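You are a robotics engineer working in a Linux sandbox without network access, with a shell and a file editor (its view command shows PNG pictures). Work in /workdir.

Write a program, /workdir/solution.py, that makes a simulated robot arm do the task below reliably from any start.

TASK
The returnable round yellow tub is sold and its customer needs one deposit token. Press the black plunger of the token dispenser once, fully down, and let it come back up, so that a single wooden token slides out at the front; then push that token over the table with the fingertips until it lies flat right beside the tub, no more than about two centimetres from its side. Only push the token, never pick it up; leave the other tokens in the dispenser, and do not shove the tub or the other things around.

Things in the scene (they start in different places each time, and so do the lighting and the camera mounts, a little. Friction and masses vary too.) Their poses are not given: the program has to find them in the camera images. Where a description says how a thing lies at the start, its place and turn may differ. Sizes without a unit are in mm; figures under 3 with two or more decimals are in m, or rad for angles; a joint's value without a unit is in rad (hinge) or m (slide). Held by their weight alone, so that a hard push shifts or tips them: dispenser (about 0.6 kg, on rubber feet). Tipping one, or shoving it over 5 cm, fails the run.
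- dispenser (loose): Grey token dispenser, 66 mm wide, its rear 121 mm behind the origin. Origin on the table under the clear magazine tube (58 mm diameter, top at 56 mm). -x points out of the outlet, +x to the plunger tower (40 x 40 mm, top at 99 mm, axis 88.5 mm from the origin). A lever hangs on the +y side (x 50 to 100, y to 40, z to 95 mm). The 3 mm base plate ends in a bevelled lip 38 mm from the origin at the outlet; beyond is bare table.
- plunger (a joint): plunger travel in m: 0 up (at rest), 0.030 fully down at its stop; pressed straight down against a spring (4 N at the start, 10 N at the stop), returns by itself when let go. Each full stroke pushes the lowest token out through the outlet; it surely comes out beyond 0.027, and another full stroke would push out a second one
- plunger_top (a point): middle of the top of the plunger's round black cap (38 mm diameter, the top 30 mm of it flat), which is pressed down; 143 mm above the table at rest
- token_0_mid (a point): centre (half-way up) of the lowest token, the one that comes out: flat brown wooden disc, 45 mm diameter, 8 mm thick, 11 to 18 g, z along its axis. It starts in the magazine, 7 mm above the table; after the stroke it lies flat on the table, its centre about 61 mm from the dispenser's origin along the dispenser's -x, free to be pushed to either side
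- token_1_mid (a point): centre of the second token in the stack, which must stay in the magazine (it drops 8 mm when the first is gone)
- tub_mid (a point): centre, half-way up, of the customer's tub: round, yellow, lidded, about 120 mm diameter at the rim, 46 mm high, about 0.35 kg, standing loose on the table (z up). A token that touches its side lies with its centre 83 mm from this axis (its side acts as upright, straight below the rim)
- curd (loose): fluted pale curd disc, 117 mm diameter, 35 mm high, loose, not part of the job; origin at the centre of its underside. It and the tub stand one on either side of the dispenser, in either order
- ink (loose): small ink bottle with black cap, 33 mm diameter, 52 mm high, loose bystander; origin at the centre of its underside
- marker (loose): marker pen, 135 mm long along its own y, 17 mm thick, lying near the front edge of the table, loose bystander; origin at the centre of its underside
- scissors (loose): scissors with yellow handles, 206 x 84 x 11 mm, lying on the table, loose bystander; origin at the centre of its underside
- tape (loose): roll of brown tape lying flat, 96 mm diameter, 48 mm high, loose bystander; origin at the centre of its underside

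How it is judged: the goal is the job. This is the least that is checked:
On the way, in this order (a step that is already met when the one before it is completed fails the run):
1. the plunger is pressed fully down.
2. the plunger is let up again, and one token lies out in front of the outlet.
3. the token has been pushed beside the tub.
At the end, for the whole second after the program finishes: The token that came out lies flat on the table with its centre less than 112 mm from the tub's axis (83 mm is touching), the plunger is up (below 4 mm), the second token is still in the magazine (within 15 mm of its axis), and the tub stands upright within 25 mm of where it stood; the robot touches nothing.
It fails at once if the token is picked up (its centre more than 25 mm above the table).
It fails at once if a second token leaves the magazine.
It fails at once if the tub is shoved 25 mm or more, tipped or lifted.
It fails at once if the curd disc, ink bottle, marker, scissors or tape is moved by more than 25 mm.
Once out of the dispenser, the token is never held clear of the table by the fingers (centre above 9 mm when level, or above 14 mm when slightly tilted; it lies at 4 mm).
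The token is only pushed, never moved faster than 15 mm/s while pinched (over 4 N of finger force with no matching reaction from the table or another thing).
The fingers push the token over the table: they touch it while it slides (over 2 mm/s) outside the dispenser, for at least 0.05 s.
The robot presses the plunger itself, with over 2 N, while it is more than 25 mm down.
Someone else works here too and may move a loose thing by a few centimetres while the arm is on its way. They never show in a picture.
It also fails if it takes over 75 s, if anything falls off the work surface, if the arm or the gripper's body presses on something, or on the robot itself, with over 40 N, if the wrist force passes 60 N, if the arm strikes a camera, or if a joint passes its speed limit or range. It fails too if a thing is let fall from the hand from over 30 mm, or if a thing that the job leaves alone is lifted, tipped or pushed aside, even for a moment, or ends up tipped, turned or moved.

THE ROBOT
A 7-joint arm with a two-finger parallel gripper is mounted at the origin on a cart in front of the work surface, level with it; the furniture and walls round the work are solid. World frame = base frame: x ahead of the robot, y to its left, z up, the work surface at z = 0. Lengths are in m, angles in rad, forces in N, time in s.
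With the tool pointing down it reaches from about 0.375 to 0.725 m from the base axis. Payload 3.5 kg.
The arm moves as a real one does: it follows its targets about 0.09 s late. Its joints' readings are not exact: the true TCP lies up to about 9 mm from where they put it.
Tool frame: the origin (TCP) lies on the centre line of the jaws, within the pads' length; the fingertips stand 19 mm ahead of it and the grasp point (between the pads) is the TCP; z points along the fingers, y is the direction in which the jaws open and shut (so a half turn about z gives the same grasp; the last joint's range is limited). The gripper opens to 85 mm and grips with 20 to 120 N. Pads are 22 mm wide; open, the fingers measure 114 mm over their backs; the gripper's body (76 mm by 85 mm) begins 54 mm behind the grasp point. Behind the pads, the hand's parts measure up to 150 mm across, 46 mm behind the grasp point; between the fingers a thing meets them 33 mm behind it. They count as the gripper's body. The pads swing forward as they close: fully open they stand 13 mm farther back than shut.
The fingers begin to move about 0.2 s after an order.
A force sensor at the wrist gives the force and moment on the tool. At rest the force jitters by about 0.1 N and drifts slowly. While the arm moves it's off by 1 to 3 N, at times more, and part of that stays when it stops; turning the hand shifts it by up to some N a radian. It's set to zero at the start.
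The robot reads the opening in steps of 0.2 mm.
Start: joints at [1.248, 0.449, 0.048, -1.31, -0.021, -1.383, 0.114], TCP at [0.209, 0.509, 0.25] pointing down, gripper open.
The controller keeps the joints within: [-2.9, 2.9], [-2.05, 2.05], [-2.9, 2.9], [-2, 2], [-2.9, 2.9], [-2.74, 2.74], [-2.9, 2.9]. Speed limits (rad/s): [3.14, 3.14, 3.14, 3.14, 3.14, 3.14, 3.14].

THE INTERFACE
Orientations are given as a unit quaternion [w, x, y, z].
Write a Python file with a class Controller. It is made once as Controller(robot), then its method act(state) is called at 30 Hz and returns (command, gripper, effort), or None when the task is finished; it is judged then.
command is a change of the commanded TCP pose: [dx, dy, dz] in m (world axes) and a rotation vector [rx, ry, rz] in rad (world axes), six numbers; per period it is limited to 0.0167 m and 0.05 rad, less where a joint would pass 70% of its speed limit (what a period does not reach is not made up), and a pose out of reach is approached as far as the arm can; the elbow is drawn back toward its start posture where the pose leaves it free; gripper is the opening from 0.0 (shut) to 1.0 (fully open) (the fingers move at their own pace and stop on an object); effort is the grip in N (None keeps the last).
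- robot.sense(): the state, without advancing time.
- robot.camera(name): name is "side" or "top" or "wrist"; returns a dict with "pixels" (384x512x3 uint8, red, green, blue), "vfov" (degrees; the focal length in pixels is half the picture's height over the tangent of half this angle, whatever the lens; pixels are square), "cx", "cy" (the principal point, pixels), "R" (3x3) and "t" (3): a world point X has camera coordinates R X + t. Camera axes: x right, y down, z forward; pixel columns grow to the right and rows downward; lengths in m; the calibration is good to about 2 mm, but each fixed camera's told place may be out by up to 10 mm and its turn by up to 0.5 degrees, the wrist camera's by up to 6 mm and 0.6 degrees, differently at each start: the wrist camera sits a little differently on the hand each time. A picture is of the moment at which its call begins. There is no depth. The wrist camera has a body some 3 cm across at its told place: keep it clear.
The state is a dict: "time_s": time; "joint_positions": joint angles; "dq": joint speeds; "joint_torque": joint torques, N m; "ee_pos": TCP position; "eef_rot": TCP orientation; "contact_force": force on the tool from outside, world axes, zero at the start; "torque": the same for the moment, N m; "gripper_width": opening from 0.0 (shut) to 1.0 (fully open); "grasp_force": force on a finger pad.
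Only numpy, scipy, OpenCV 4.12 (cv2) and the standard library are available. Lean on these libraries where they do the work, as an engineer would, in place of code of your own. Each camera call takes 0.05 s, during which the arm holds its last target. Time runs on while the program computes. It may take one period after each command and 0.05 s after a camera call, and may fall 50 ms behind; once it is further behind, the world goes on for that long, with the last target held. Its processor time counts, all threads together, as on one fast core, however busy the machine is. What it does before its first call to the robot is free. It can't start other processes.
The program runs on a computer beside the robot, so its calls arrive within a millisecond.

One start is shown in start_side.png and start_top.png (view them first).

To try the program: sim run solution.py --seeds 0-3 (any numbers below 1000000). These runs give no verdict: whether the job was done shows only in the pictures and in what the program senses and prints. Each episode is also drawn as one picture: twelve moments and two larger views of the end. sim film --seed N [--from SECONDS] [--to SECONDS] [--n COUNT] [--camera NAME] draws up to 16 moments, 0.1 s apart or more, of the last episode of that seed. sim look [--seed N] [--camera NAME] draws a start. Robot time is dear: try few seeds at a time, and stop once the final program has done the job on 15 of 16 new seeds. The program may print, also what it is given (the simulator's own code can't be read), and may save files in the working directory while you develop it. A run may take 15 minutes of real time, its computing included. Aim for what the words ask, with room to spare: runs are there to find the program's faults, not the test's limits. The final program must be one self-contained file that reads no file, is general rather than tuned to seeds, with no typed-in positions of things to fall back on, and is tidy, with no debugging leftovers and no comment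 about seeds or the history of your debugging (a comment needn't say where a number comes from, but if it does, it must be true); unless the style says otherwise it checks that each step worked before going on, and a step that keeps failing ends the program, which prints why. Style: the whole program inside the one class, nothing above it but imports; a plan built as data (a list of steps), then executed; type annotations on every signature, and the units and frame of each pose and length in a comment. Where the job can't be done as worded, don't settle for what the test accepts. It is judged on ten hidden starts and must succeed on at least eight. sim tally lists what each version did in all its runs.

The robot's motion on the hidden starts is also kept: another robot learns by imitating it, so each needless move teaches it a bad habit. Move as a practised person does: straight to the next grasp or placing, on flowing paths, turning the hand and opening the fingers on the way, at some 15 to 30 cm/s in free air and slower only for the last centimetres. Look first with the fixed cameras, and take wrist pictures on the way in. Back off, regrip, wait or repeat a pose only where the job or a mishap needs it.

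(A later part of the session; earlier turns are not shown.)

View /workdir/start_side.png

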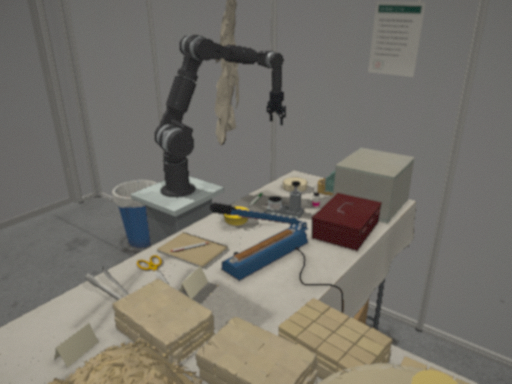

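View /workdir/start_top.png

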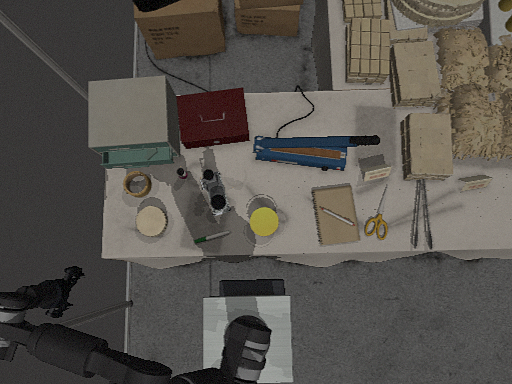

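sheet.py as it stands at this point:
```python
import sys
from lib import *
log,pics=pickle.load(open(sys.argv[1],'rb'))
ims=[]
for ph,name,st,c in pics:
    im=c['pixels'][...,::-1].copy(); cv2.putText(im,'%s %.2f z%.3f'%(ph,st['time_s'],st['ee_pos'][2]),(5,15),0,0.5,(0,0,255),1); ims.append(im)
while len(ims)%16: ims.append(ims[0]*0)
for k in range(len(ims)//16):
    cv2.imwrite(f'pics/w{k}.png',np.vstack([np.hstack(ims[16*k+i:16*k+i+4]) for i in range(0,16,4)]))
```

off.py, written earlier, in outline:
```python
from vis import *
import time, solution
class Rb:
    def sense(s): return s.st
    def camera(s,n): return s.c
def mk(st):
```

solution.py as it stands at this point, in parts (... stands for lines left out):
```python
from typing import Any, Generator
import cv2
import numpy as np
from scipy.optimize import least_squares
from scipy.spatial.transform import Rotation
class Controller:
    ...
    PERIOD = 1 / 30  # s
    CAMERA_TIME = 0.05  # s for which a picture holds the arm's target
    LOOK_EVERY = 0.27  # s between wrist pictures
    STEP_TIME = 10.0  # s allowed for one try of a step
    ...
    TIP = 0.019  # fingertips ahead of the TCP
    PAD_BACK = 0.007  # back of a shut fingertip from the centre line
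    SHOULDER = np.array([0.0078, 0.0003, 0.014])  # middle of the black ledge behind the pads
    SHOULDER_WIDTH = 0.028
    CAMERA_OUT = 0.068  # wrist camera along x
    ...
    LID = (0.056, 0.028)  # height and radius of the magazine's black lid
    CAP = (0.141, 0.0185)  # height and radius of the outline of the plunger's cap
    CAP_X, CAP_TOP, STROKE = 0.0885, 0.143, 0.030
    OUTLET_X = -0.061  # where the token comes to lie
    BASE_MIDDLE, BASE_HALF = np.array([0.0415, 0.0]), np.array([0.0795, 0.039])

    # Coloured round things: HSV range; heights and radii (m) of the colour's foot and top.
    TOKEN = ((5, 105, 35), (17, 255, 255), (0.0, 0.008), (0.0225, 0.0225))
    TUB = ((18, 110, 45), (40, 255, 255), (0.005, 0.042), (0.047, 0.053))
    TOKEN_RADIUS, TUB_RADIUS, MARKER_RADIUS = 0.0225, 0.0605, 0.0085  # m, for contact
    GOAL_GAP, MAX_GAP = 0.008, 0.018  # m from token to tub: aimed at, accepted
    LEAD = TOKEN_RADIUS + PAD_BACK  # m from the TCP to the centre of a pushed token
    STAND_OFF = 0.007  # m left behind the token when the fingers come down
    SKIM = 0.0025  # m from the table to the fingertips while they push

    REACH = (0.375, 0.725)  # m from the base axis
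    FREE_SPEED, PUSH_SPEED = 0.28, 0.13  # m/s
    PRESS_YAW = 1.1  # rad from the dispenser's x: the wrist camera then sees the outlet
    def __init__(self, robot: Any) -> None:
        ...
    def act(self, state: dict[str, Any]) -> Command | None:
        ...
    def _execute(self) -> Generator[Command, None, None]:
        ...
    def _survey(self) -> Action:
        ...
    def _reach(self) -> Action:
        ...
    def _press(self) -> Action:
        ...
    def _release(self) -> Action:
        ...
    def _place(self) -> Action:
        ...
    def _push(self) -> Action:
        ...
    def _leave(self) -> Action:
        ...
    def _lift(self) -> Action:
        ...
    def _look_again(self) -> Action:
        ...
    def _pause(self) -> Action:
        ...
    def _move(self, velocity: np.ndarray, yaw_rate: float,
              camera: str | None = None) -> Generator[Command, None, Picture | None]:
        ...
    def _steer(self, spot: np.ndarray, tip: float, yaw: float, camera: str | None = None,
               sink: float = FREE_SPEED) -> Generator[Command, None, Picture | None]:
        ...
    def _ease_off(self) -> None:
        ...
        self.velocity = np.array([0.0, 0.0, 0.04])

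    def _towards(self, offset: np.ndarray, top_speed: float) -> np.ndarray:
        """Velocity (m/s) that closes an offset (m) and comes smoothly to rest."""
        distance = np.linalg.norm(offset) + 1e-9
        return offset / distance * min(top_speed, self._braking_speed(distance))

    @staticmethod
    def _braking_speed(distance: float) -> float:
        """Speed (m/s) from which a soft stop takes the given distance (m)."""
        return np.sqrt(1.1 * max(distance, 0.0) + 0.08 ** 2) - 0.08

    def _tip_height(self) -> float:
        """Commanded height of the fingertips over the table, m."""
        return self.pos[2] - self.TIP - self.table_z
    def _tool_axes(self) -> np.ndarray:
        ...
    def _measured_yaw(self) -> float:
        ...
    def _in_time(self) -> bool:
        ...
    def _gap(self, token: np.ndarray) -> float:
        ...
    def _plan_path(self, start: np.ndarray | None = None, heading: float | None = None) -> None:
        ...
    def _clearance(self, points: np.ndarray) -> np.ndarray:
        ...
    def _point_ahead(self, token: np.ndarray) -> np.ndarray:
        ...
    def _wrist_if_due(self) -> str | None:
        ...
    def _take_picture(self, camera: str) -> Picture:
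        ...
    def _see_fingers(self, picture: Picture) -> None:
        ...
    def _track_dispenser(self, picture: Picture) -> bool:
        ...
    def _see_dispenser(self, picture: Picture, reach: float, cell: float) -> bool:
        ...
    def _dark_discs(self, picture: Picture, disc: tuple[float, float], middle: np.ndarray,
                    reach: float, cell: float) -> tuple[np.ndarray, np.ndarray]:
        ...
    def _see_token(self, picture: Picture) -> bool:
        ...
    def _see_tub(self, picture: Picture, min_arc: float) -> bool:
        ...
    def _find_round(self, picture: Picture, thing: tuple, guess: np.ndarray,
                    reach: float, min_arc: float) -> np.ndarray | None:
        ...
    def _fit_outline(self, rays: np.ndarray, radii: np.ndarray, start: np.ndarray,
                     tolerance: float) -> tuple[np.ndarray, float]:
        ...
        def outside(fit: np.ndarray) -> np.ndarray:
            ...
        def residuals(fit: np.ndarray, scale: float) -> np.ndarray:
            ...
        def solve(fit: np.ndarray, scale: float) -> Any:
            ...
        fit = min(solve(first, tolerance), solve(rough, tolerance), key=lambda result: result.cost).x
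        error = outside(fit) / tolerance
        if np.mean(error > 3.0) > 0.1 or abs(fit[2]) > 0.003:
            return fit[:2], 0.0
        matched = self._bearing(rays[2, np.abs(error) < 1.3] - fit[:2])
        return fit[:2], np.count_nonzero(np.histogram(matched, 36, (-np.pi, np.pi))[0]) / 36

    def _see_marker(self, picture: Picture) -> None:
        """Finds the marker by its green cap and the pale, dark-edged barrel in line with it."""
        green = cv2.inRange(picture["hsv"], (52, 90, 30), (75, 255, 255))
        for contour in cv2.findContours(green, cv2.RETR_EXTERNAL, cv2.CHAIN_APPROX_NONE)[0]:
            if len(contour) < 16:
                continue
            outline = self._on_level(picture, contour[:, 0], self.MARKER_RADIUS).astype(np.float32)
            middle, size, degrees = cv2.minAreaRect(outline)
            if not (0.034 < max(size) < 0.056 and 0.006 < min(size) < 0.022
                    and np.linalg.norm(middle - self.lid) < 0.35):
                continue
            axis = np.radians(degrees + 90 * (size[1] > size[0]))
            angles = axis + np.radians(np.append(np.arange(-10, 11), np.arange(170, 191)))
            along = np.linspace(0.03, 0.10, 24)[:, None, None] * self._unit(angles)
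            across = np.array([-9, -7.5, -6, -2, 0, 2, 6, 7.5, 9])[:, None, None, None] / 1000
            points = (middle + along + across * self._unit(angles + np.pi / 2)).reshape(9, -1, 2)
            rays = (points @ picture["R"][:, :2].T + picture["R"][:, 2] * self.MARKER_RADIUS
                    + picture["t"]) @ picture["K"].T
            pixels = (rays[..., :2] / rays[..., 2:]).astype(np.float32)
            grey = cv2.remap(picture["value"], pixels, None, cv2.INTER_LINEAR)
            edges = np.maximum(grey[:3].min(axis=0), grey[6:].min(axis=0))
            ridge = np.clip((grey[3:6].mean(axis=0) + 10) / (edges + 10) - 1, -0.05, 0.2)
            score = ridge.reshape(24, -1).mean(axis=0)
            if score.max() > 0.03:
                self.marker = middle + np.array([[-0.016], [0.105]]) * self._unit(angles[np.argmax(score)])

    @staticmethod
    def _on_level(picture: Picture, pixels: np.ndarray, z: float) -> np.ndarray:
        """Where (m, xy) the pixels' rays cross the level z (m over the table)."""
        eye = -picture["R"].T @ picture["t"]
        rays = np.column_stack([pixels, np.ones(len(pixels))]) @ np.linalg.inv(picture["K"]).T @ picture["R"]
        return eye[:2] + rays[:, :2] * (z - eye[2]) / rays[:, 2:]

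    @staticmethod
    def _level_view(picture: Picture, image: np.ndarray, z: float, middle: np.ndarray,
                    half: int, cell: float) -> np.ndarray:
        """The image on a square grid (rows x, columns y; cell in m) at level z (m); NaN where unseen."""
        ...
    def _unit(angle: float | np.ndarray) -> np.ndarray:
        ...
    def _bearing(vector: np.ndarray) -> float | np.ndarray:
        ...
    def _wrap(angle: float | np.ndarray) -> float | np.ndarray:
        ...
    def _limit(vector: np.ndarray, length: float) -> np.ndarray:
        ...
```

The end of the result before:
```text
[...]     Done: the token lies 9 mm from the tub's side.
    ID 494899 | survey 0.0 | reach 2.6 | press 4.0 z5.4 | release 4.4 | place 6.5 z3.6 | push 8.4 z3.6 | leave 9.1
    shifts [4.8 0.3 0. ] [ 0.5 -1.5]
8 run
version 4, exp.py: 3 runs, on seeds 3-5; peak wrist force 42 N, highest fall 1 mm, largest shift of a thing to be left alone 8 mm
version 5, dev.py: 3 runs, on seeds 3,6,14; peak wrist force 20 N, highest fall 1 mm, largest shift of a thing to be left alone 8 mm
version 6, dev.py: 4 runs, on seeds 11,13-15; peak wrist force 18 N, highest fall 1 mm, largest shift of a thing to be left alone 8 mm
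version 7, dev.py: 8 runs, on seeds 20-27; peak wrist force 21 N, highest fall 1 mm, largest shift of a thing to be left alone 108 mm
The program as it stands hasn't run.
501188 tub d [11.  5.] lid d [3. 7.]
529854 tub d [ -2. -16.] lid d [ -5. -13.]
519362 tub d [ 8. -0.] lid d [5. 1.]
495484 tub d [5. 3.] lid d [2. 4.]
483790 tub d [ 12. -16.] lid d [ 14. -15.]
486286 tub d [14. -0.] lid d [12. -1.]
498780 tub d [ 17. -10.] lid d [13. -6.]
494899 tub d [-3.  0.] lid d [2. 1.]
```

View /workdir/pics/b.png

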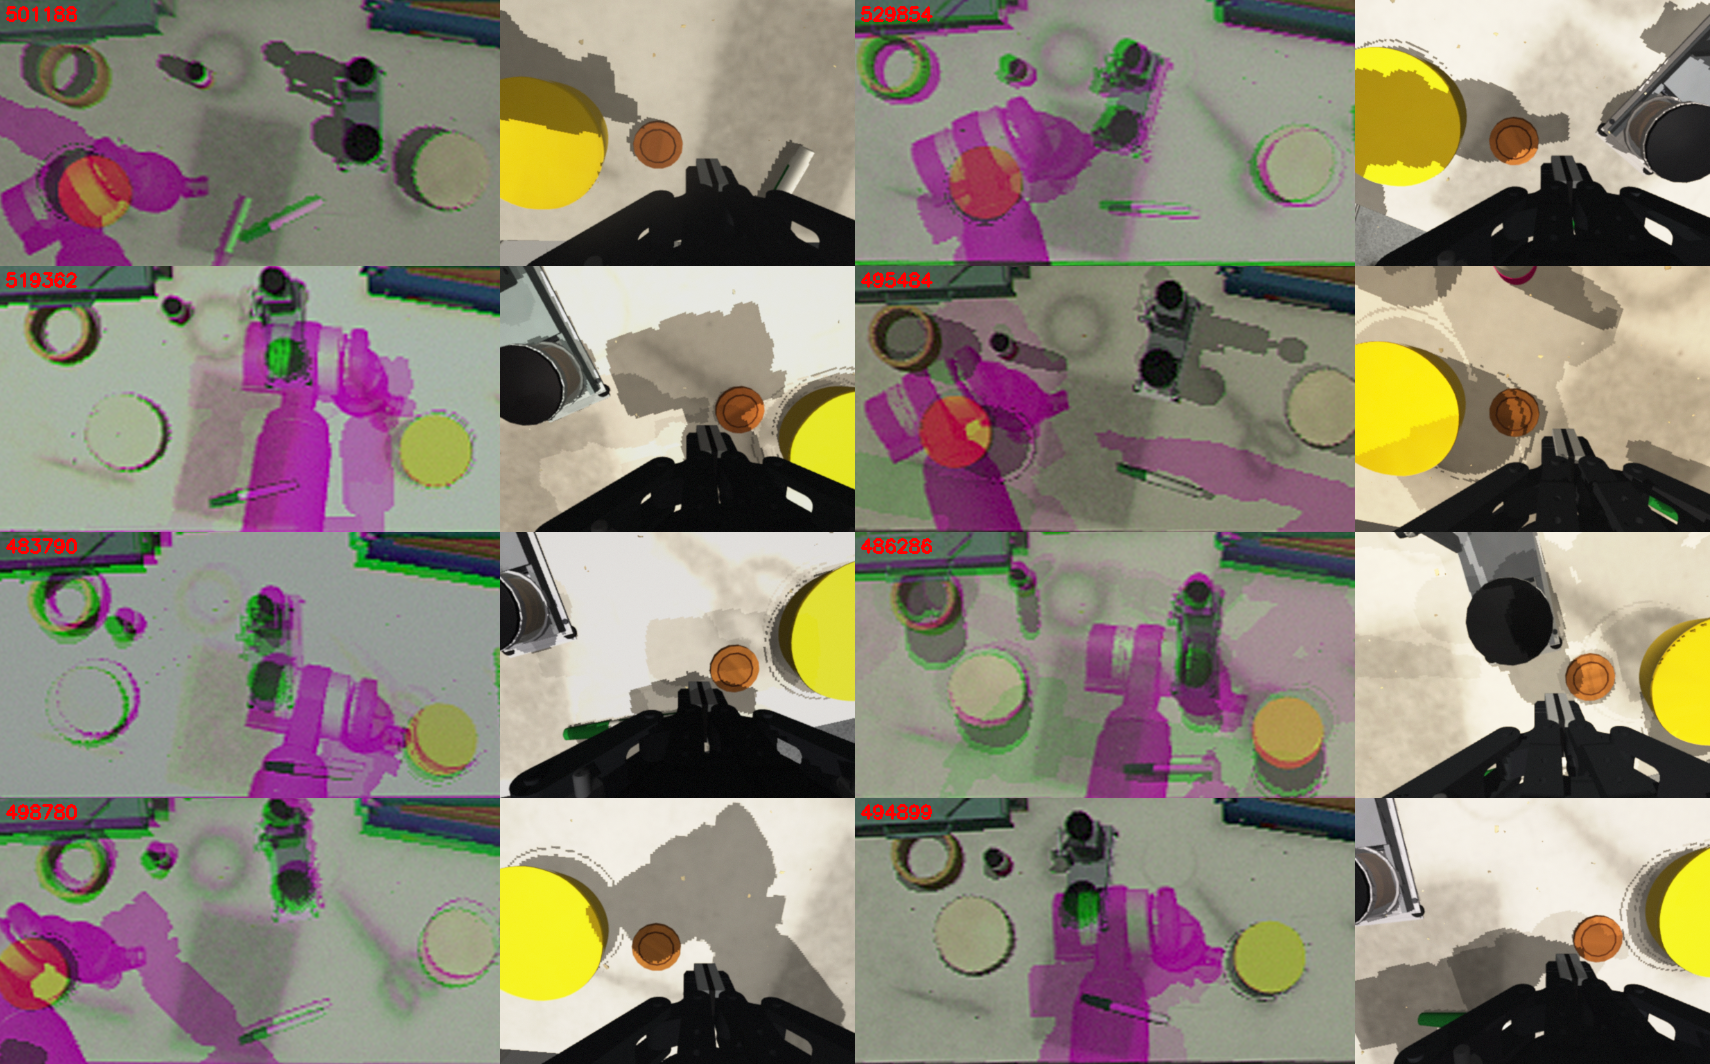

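```bash
cd /workdir; python3 sheet.py d/r501188.pkl; python3 plot.py 501188 529854 498780 486286; python3 -c "
from off import *
log,pics=pickle.load(open('d/r501188.pkl','rb')); m=0
for ph,st,p,d in log:
    if d['marker'] is not m: m=d['marker']; print(ph,st['time_s'],m if m is None else m.ravel())
"
```

View /workdir/pics/p.png

View /workdir/pics/w0.png

```text
survey 0.0 None
reach 0.0333 [0.3448 0.133  0.3934 0.0222]
reach 2.4333 [0.348  0.1408 0.3906 0.0276]
reach 2.7167 [0.348  0.1365 0.3932 0.0242]
```

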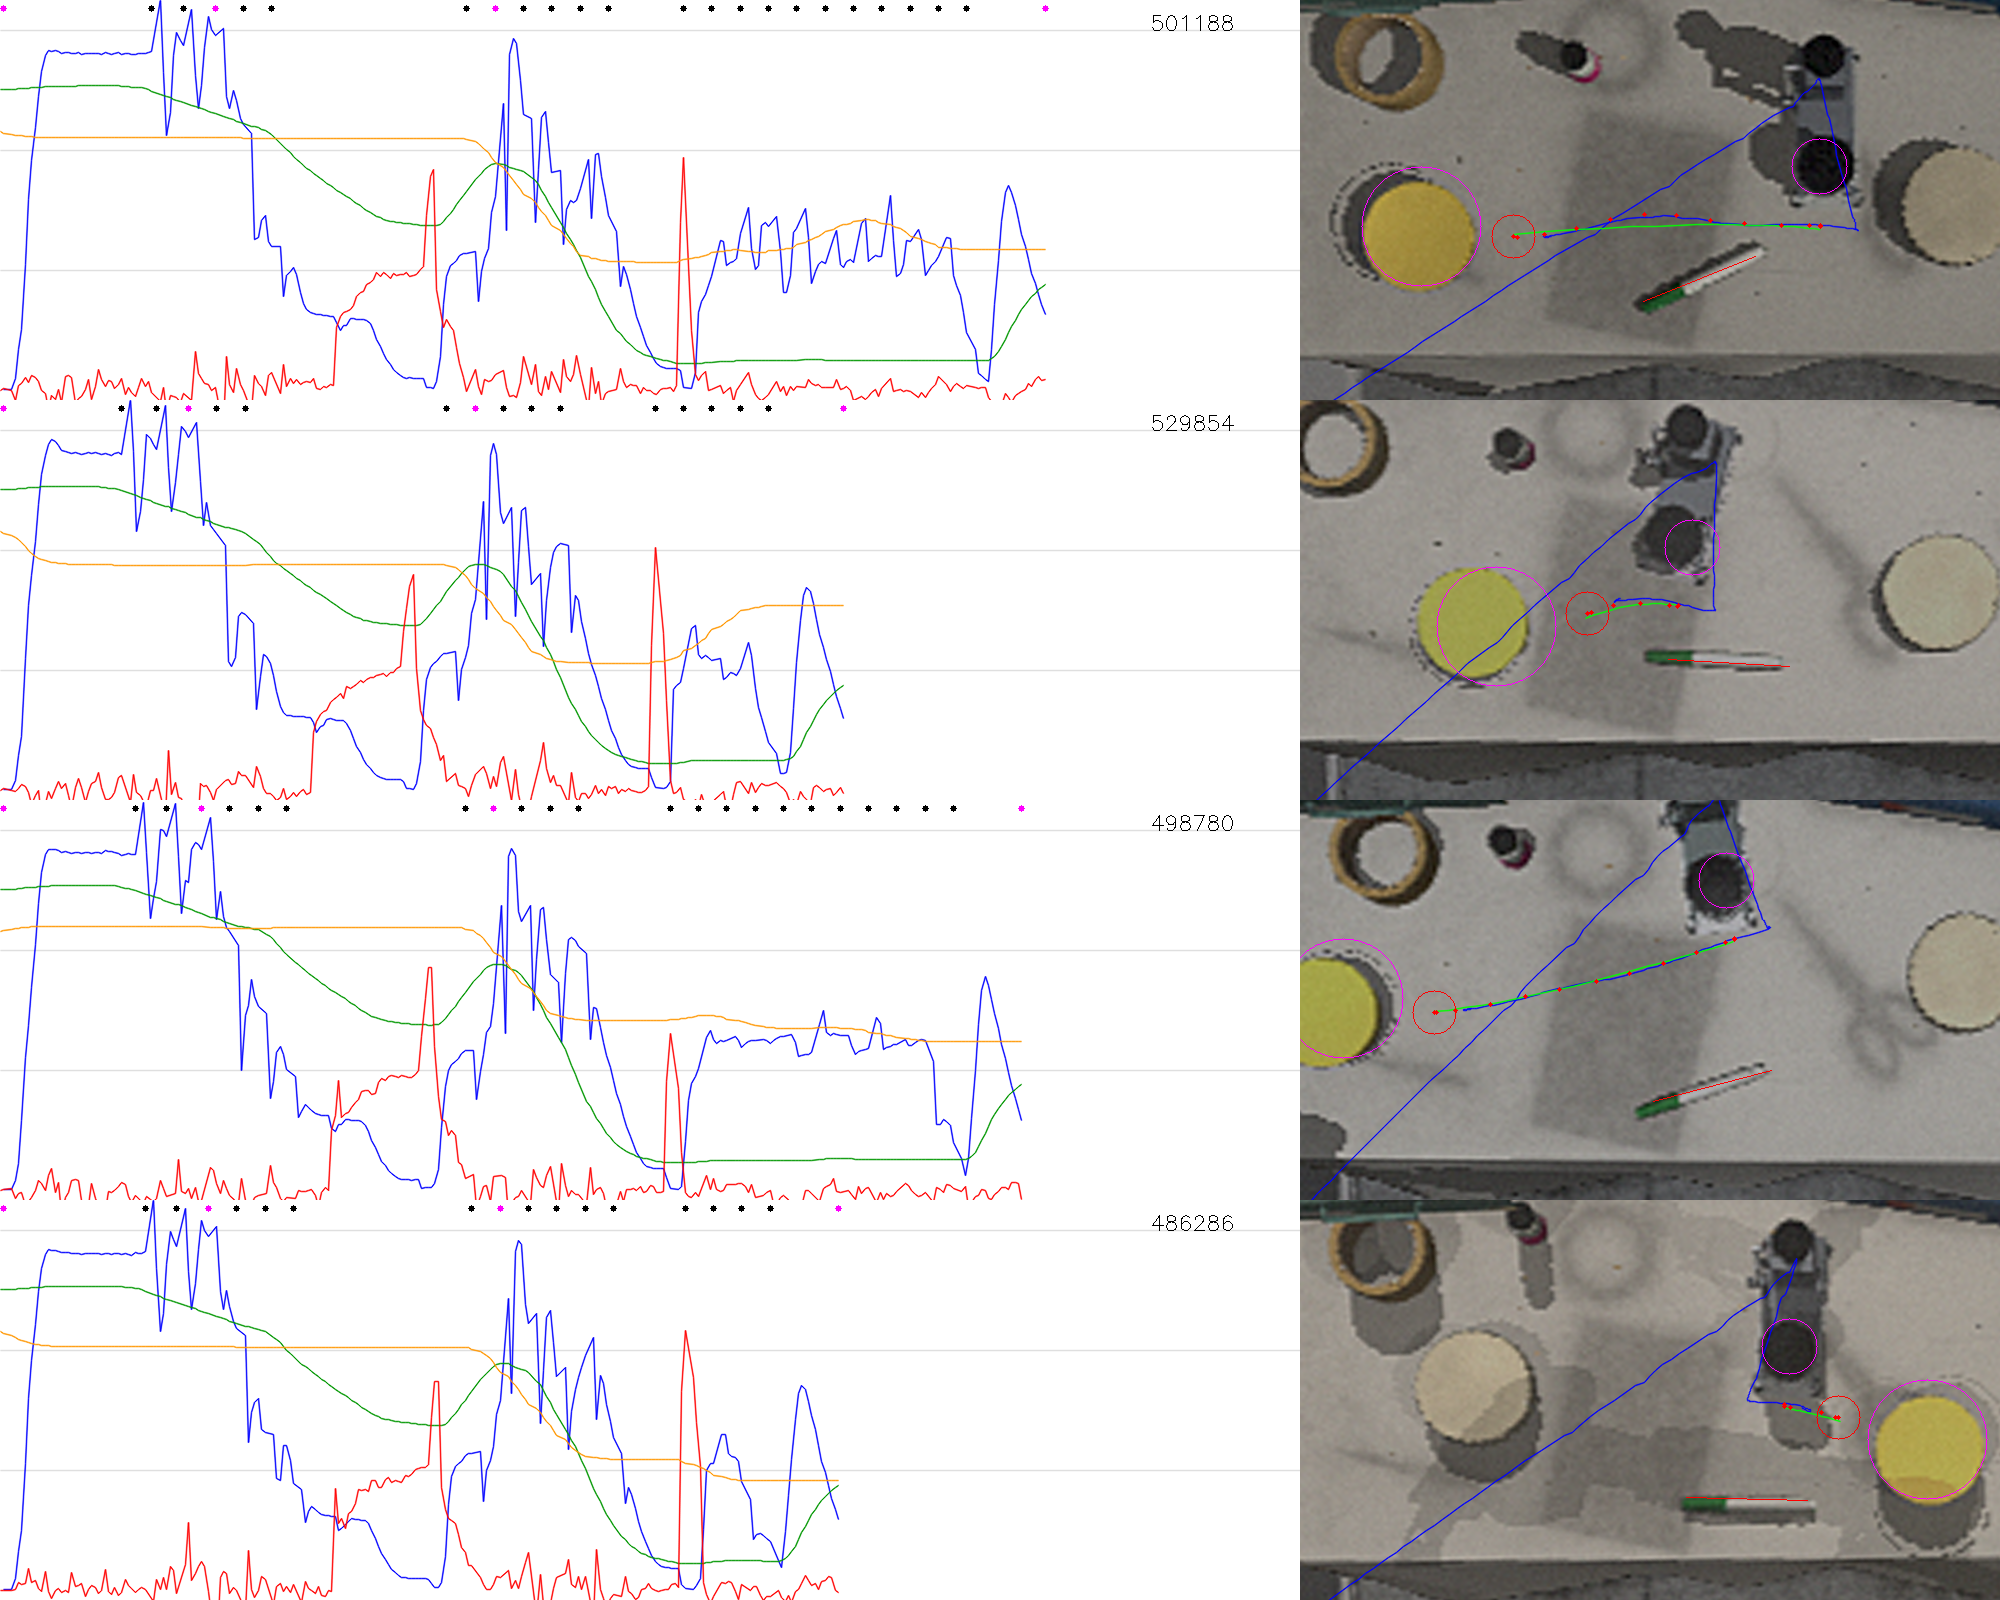

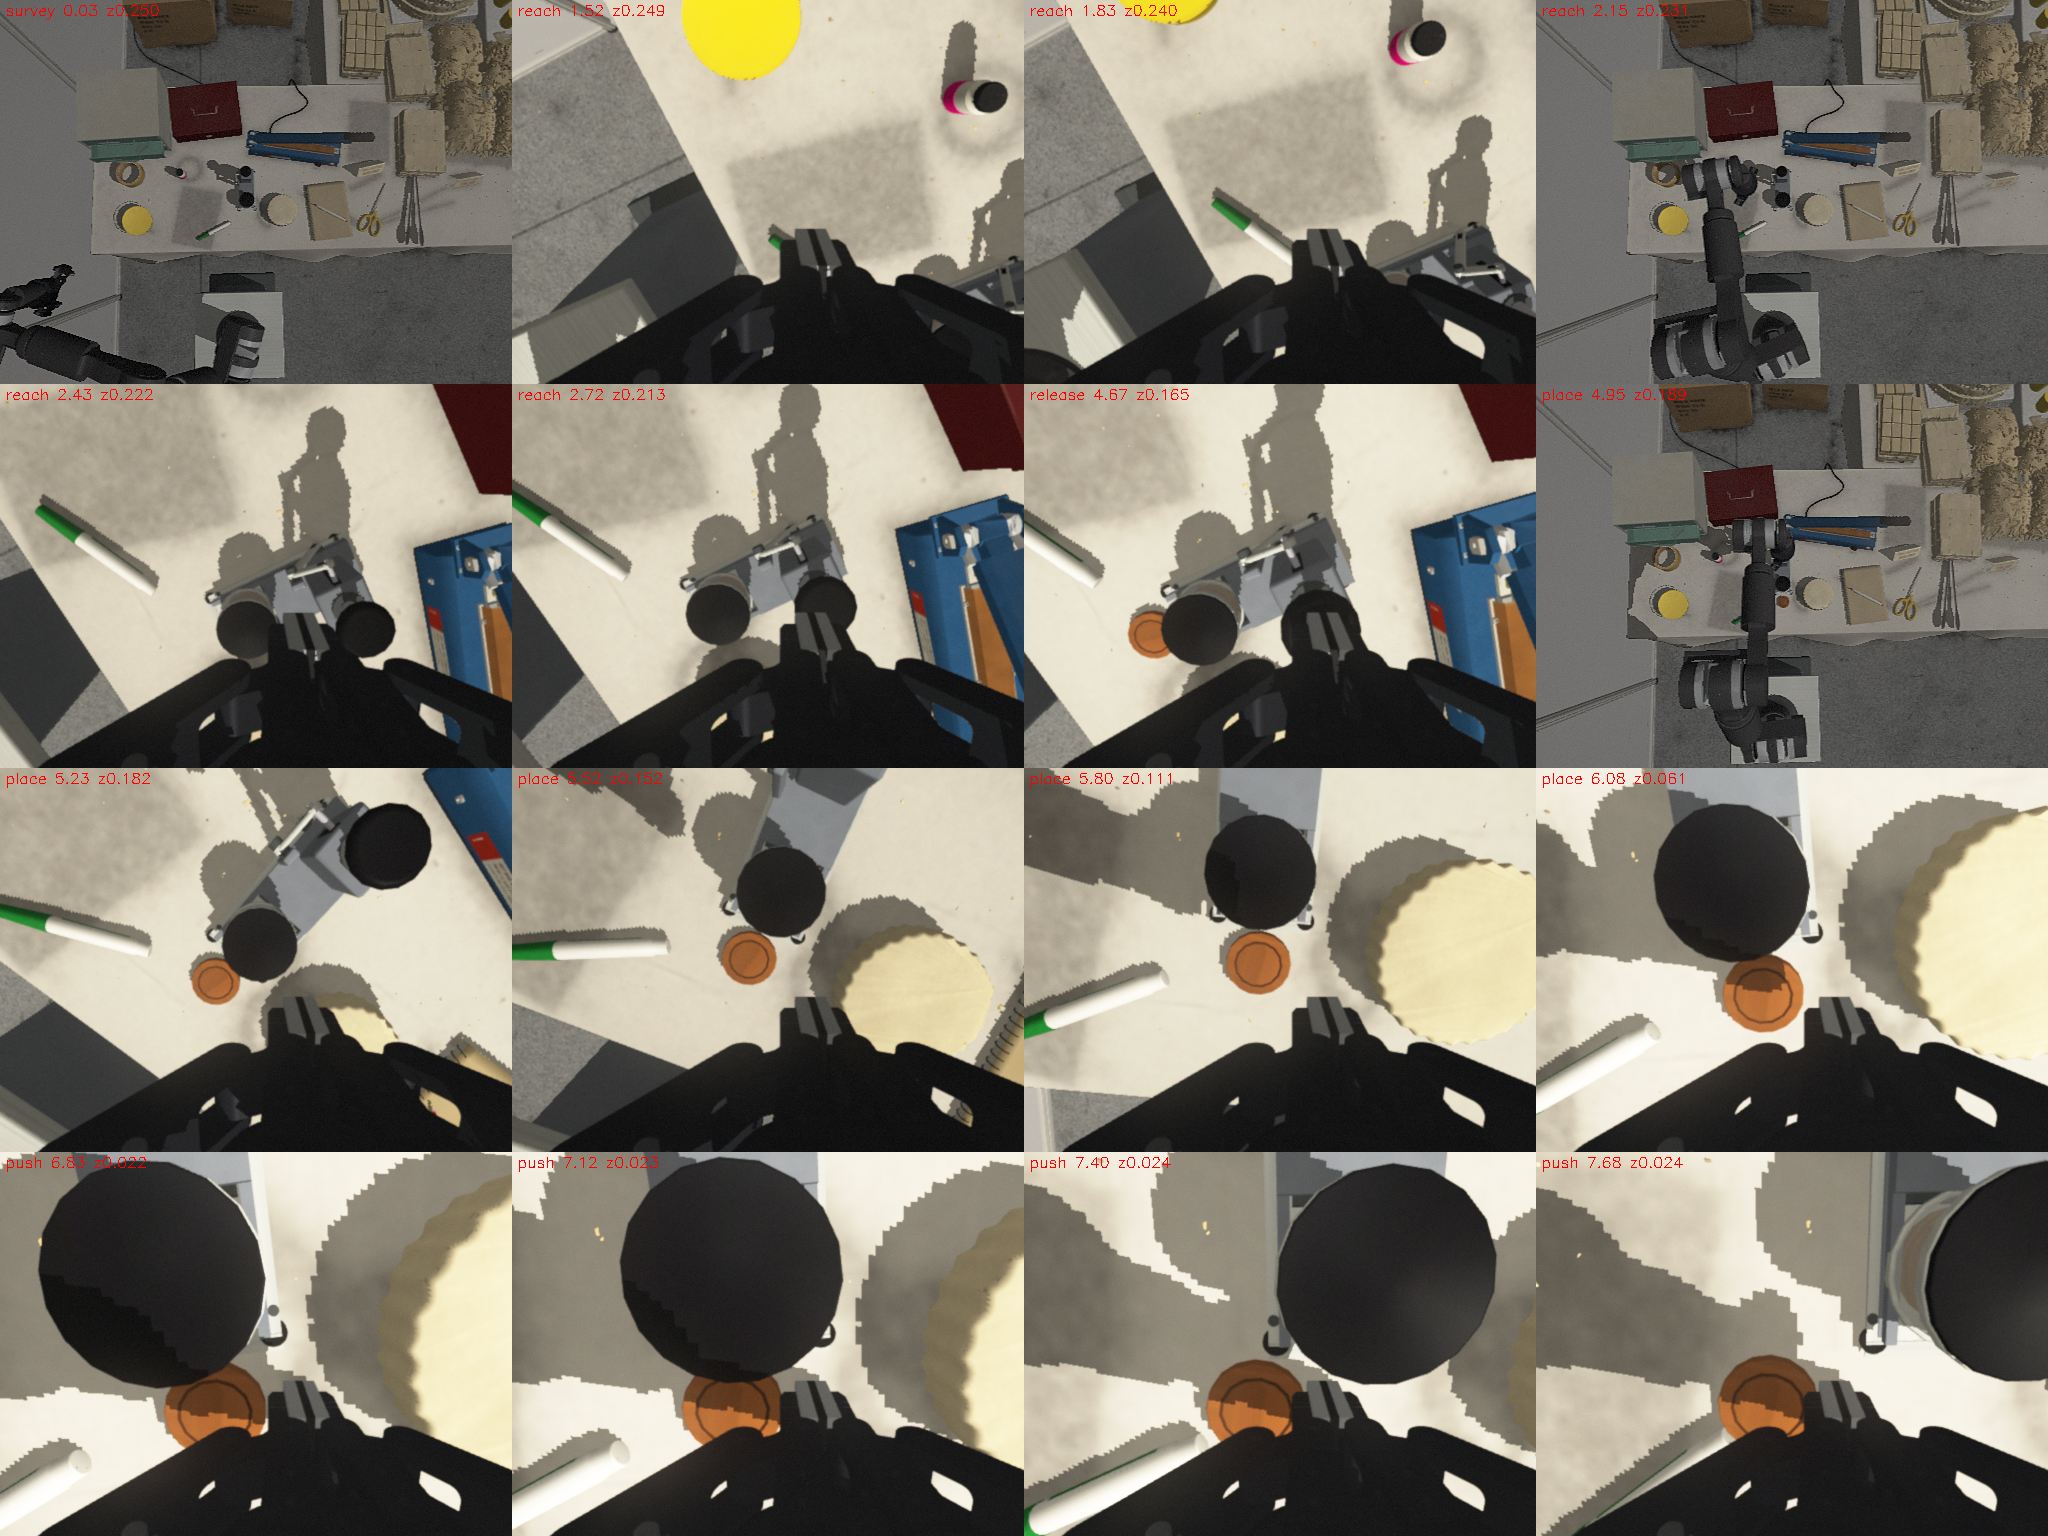

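```bash
cd /workdir; cat > mk.py <<'E'
from off import *
import glob
ims=[]
def prep(c,name):
    p=dict(c); p['value']=c['pixels'].max(-1).astype(np.float32); p['hsv']=cv2.cvtColor(cv2.blur(c['pixels'],(3,3)) if name=='wrist' else c['pixels'],cv2.COLOR_RGB2HSV); return p
for f in sorted(glob.glob('d/r*.pkl')+glob.glob('d/old/r*.pkl')):
    if '511339' in f: continue
    log,pics=pickle.load(open(f,'rb')); C,r=mk(pics[0][2]); r.c=pics[0][3]; run(C._survey()); topm=C.marker; toplid=(C.lid+C.cap)/2
    L=[l[3] for l in log if l[0]=='place'][0]; dz=L['tz']; est=[(topm+(L['lid']+L['cap'])/2-toplid,(255,0,0))]
    print(f,end=' ')
    for ph,nm,st,c in pics:
        if nm=='wrist' and ph in('reach','release','place'):
            p=prep(c,nm); 
            if ph=='reach': p['t']=p['t']+p['R'][:,2]*dz
            m=C.marker; C._see_marker(p)
            if C.marker is not m: est.append((C.marker,(0,0,255) if ph!='place' else (255,0,255))); print(ph,((C.marker-est[0][0])*1000).round().ravel(),end=' ')
    print()
    c=[c for ph,nm,st,c in pics if ph=='place' and nm=='wrist'][0]; m=topm.mean(0)
    o=ortho(c,0.0085,m[0]-.06,m[0]+.06,m[1]-.1,m[1]+.1,0.0004)[:300,:500].copy(); px=lambda p:(int((m[1]+.1-p[1])*2500),int((m[0]+.06-p[0])*2500))
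    for e,col_ in est: cv2.line(o,px(e[0]),px(e[1]),col_)
    ims.append(o)
ims+=[ims[0]*0]*3
cv2.imwrite('pics/b.png',np.vstack([np.hstack(ims[i:i+4]) for i in range(0,len(ims)-3,4)]))
E
python3 mk.py
```

View /workdir/pics/b.png

```text
d/old/r491414.pkl reach [-3. -1. -4. -2.] reach [-2.  0. -8. -2.] reach [-2.  1. -8. -2.] release [ -2.   1. -10.  -2.] place [-2.  1. -6. -1.] place [ 0.  1. -5. -1.] place [ 1.  2. -3. -0.] place [ 2.  1. -2. -0.] 
d/old/r496380.pkl reach [  3.  -3. -13.  -5.] reach [ 1. -2. -3. -3.] reach [ 1. -2. -4. -3.] release [ 2. -2. -5. -3.] place [ 2. -2. -7. -4.] place [ 1. -3. -0. -3.] place [ 3. -3. -9. -4.] 
d/old/r497933.pkl reach [ -1.  -1. -18.   1.] 
d/old/r503412.pkl reach [ -2.  -4. -14.  -2.] 
d/old/r518400.pkl reach [ 1. -1. -3. -1.] reach [ 1. -1. -1. -1.] reach [ 3.  0. -4. -0.] 
d/r483790.pkl reach [-4. -2. 12. -3.] release [-1. -3. -5. -2.] 
d/r486286.pkl reach [ -3.   1. -11.   1.] reach [-4.  1. -7.  1.] reach [-4.  1. -9.  1.] reach [-5.  1. -4.  1.] place [-2.  1. -5.  1.] 
d/r494899.pkl reach [ 3. -2. -7.  1.] reach [ 1. -2.  2. -2.] release [ 4. -2.  1. -1.] 
d/r495484.pkl 
d/r498780.pkl reach [ 1. -4. -9. -7.] reach [ 0. -6. -8. -9.] place [  1.   1. -11.  -3.] place [ 3.  0. -7. -3.] 
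d/r501188.pkl reach [ 3. -3. -1. -5.] reach [ 3. -0. -3. -3.] reach [ 4. -5.  0. -7.] place [ 3. -3.  2. -4.] place [ 7. -4.  2. -6.] 
d/r519362.pkl reach [ 4. -3. -4. -5.] reach [ 4. -5. -3. -6.] place [ 4. -5. -1. -6.] place [  6.  -5. -10.  -7.] 
d/r529854.pkl reach [ 0. -1. 14. -1.] reach [  3.  -4. -10.  -3.] release [ 3. -4. -1. -4.] place [-0. -4.  5. -4.] place [  5.  -5. -21.  -1.]
```

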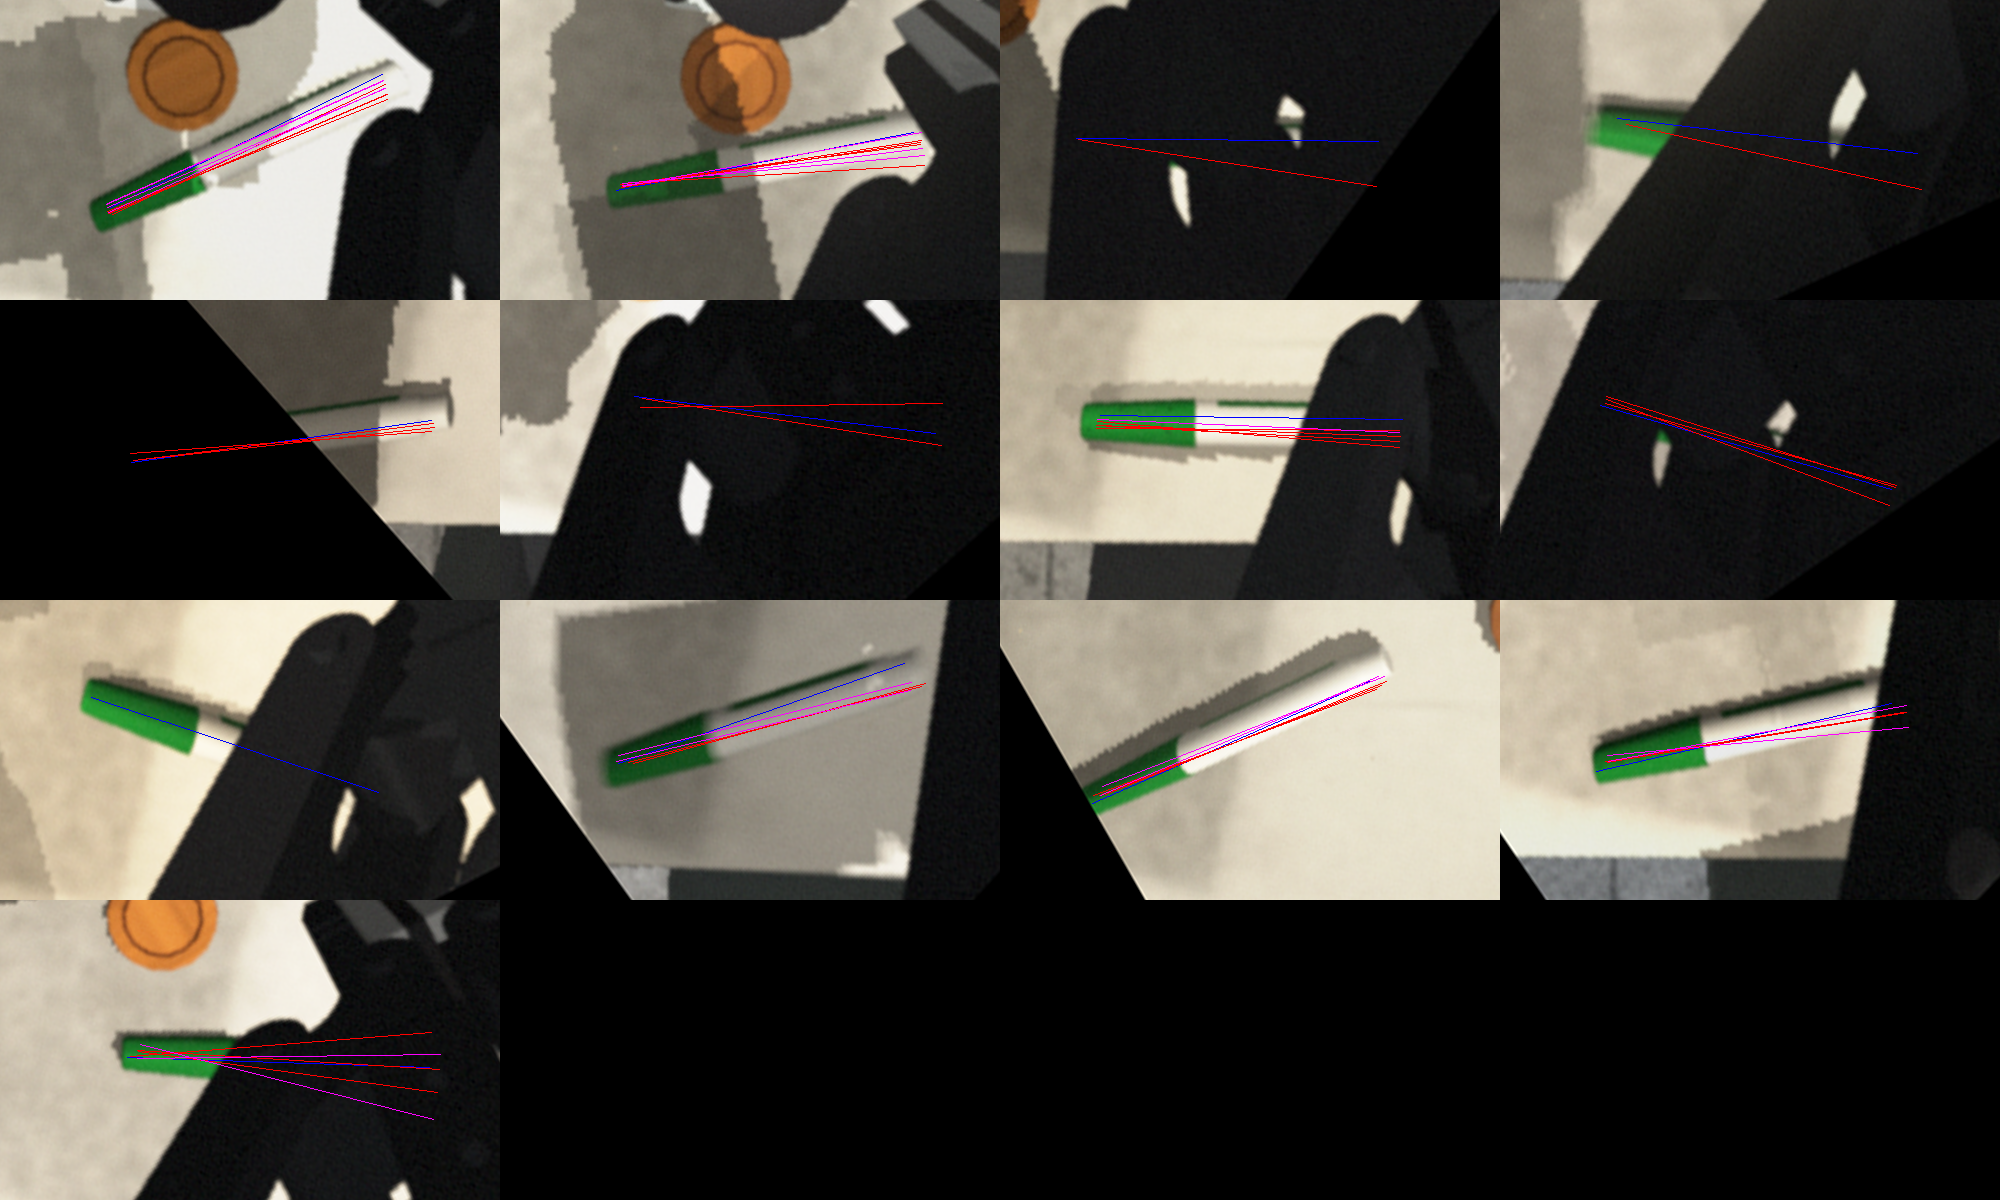

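```bash
cd /workdir; python3 - <<'E'
s=open('solution.py').read()
def block(a,b,new):
    global s
    i=s.index(a); j=s.index(b,i); s=s[:i]+new+s[j:]
block('''    def _see_marker''','''    @staticmethod
    def _on_level''','''    def _see_marker(self, picture: Picture) -> None:
        """Finds the marker by its green cap, and its bearing by the straight edges of its barrel."""
        green = cv2.inRange(picture["hsv"], (52, 90, 30), (75, 255, 255))
        black = 0.2 * np.percentile(picture["value"][::8, ::8], 90)
        for contour in cv2.findContours(green, cv2.RETR_EXTERNAL, cv2.CHAIN_APPROX_NONE)[0]:
            if len(contour) < 16:
                continue
            outline = self._on_level(picture, contour[:, 0], self.MARKER_RADIUS).astype(np.float32)
            middle, size, degrees = cv2.minAreaRect(outline)
            if not (0.03 < max(size) < 0.056 and 0.006 < min(size) < 0.022
                    and np.linalg.norm(middle - self.lid) < 0.35):
                continue
            moments = cv2.moments(1000 * outline)
            middle = np.array([moments["m10"], moments["m01"]]) / moments["m00"] / 1000
            axis = np.radians(degrees + 90 * (size[1] > size[0]))
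            angles = axis + np.radians(np.append(np.arange(-12, 12, 0.5), np.arange(168, 192, 0.5)))
            along = (max(size) / 2 + np.linspace(0.004, 0.084, 24))[:, None, None] * self._unit(angles)
            across = np.linspace(-0.012, 0.012, 25)[:, None, None, None] * self._unit(angles + np.pi / 2)
            points = (middle + along + across).reshape(25, -1, 2)
            rays = (points @ picture["R"][:, :2].T + picture["R"][:, 2] * self.MARKER_RADIUS
                    + picture["t"]) @ picture["K"].T
            pixels = (rays[..., :2] / rays[..., 2:]).astype(np.float32)
            grey = cv2.remap(picture["value"], pixels, None, cv2.INTER_LINEAR).reshape(25, 24, -1)
            shown = np.median(grey, axis=0) > black
            edges = np.clip(np.diff(np.log(grey + 10), axis=0), -0.15, 0.15) * shown
            sharpness = np.square(edges.mean(axis=1)).sum(axis=0)
            best = np.argmax(sharpness)
            if sharpness[best] > 0.004 and shown[:, best].mean() > 0.75:
                ends = max(size) / 2 + np.array([[-self.MARKER_CAP], [self.MARKER_BARREL]])
                self.marker = middle + ends * self._unit(angles[best])

''')
s=s.replace('''    GOAL_GAP, MAX_GAP''','''    MARKER_CAP, MARKER_BARREL = 0.043, 0.087  # m of its axis on either side of the cap's edge
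    GOAL_GAP, MAX_GAP''')
open('solution.py','w').write(s)
E
python3 mk.py; cp pics/b.png pics/c.png; python3 off.py | head -16 | cut -c1-120
```

View /workdir/pics/c.png

```text
d/old/r491414.pkl reach [-1. -2. -4. -3.] reach [-2. -2. -3. -3.] release [-2. -2. -4. -3.] place [-0. -1. -2. -2.] place [ 1. -1. -1. -2.] place [ 2. -2.  1. -2.] place [  22.  -29. -117.  188.] 
d/old/r496380.pkl reach [ 10. -41. -57. 210.] reach [ 1. -4.  0. -4.] release [ 1. -4.  1. -4.] place [ 1. -5.  0. -5.] place [ 1. -5.  2. -5.] place [ 1. -5.  0. -5.] 
d/old/r497933.pkl release [ -4. -46.  -0. 214.] 
d/old/r503412.pkl 
d/old/r518400.pkl reach [ 3. -3.  2. -3.] reach [ 3. -1.  2. -1.] 
d/r483790.pkl 
d/r486286.pkl reach [-3. -2. -8. -2.] reach [-3. -1. -8. -1.] reach [-3. -2. -8. -2.] 
d/r494899.pkl 
d/r495484.pkl reach [-4. -7. -3. -8.] 
d/r498780.pkl reach [-0. -6. -2. -6.] reach [ 1. -7. -1. -7.] place [-1. -1. -4. -2.] 
d/r501188.pkl reach [ 5. -3. -4. -7.] reach [ 3. -1. -4. -5.] reach [ 3. -2. -2. -5.] place [ 4. -0. -2. -3.] place [ 4.  0. -1. -2.] 
d/r519362.pkl reach [ 4. -7.  5. -7.] place [ 4. -7.  7. -7.] 
d/r529854.pkl place [ -5. -46.  24. 212.] 
0 None [0.47  0.046] [0.554 0.02 ] [0.426  0.3827] [0.3482 0.1518 0.3631 0.0227] 0.079 0.008 head 3
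1 None [0.464 0.19 ] [0.548 0.212] [0.3955 0.4176] [0.3303 0.153  0.3406 0.0234] 0.049 0.007 head 7
2 None [0.526 0.158] [0.612 0.136] [0.4802 0.3446] [0.3849 0.1989 0.3878 0.069 ] 0.049 0.008 head 2
3 None [0.468 0.132] [0.556 0.14 ] [ 0.5478 -0.1548] [ 0.3485  0.0992  0.348  -0.0308] 0.048 0.008 head -7
4 None [0.524 0.042] [0.608 0.02 ] [ 0.4365 -0.1684] [0.3487 0.1459 0.4029 0.0277] 0.051 0.007 head -8
5 None [0.5   0.038] [0.586 0.026] [ 0.4133 -0.1549] [0.3644 0.1606 0.3743 0.031 ] 0.056 0.008 head -4
6 None [0.466 0.074] [0.554 0.07 ] [0.4281 0.2762] [ 0.3491  0.1141  0.4056 -0.003 ] 0.056 0.007 head 12
7 None [0.514 0.134] [0.6  0.12] [0.4164 0.2709] [ 0.3322  0.123   0.3577 -0.0045] 0.048 0.007 head 10
8 None [0.52  0.116] [0.606 0.13 ] [0.3823 0.3423] [ 0.3522  0.0881  0.3227 -0.0386] 0.054 0.008 head 5
9 None [0.49  0.126] [0.576 0.14 ] [ 0.4532 -0.1053] [0.3603 0.1481 0.3681 0.0184] 0.048 0.007 head -4
10 None [0.498 0.12 ] [0.584 0.1  ] [ 0.4476 -0.1228] [0.3685 0.1617 0.3658 0.0318] 0.046 0.007 head -5
11 None [ 0.464 -0.022] [ 0.55  -0.046] [ 0.3871 -0.1348] [0.3551 0.1821 0.3542 0.0521] 0.053 0.007 head -9
12 None [0.516 0.126] [0.6   0.108] [ 0.4631 -0.1331] [ 0.3469  0.0945  0.3544 -0.0353] 0.047 0.007 head -6
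13 None [0.512 0.12 ] [0.598 0.106] [0.4636 0.3322] [0.4059 0.1796 0.4332 0.0525] 0.044 0.007 head 10
14 None [ 0.49  -0.026] [ 0.574 -0.006] [0.4081 0.3685] [0.3277 0.2091 0.349  0.0809] 0.056 0.007 head 6
15 None [0.562 0.07 ] [0.648 0.046] [0.4086 0.4198] [0.37   0.1533 0.355  0.0241] 0.059 0.008 head 4
```

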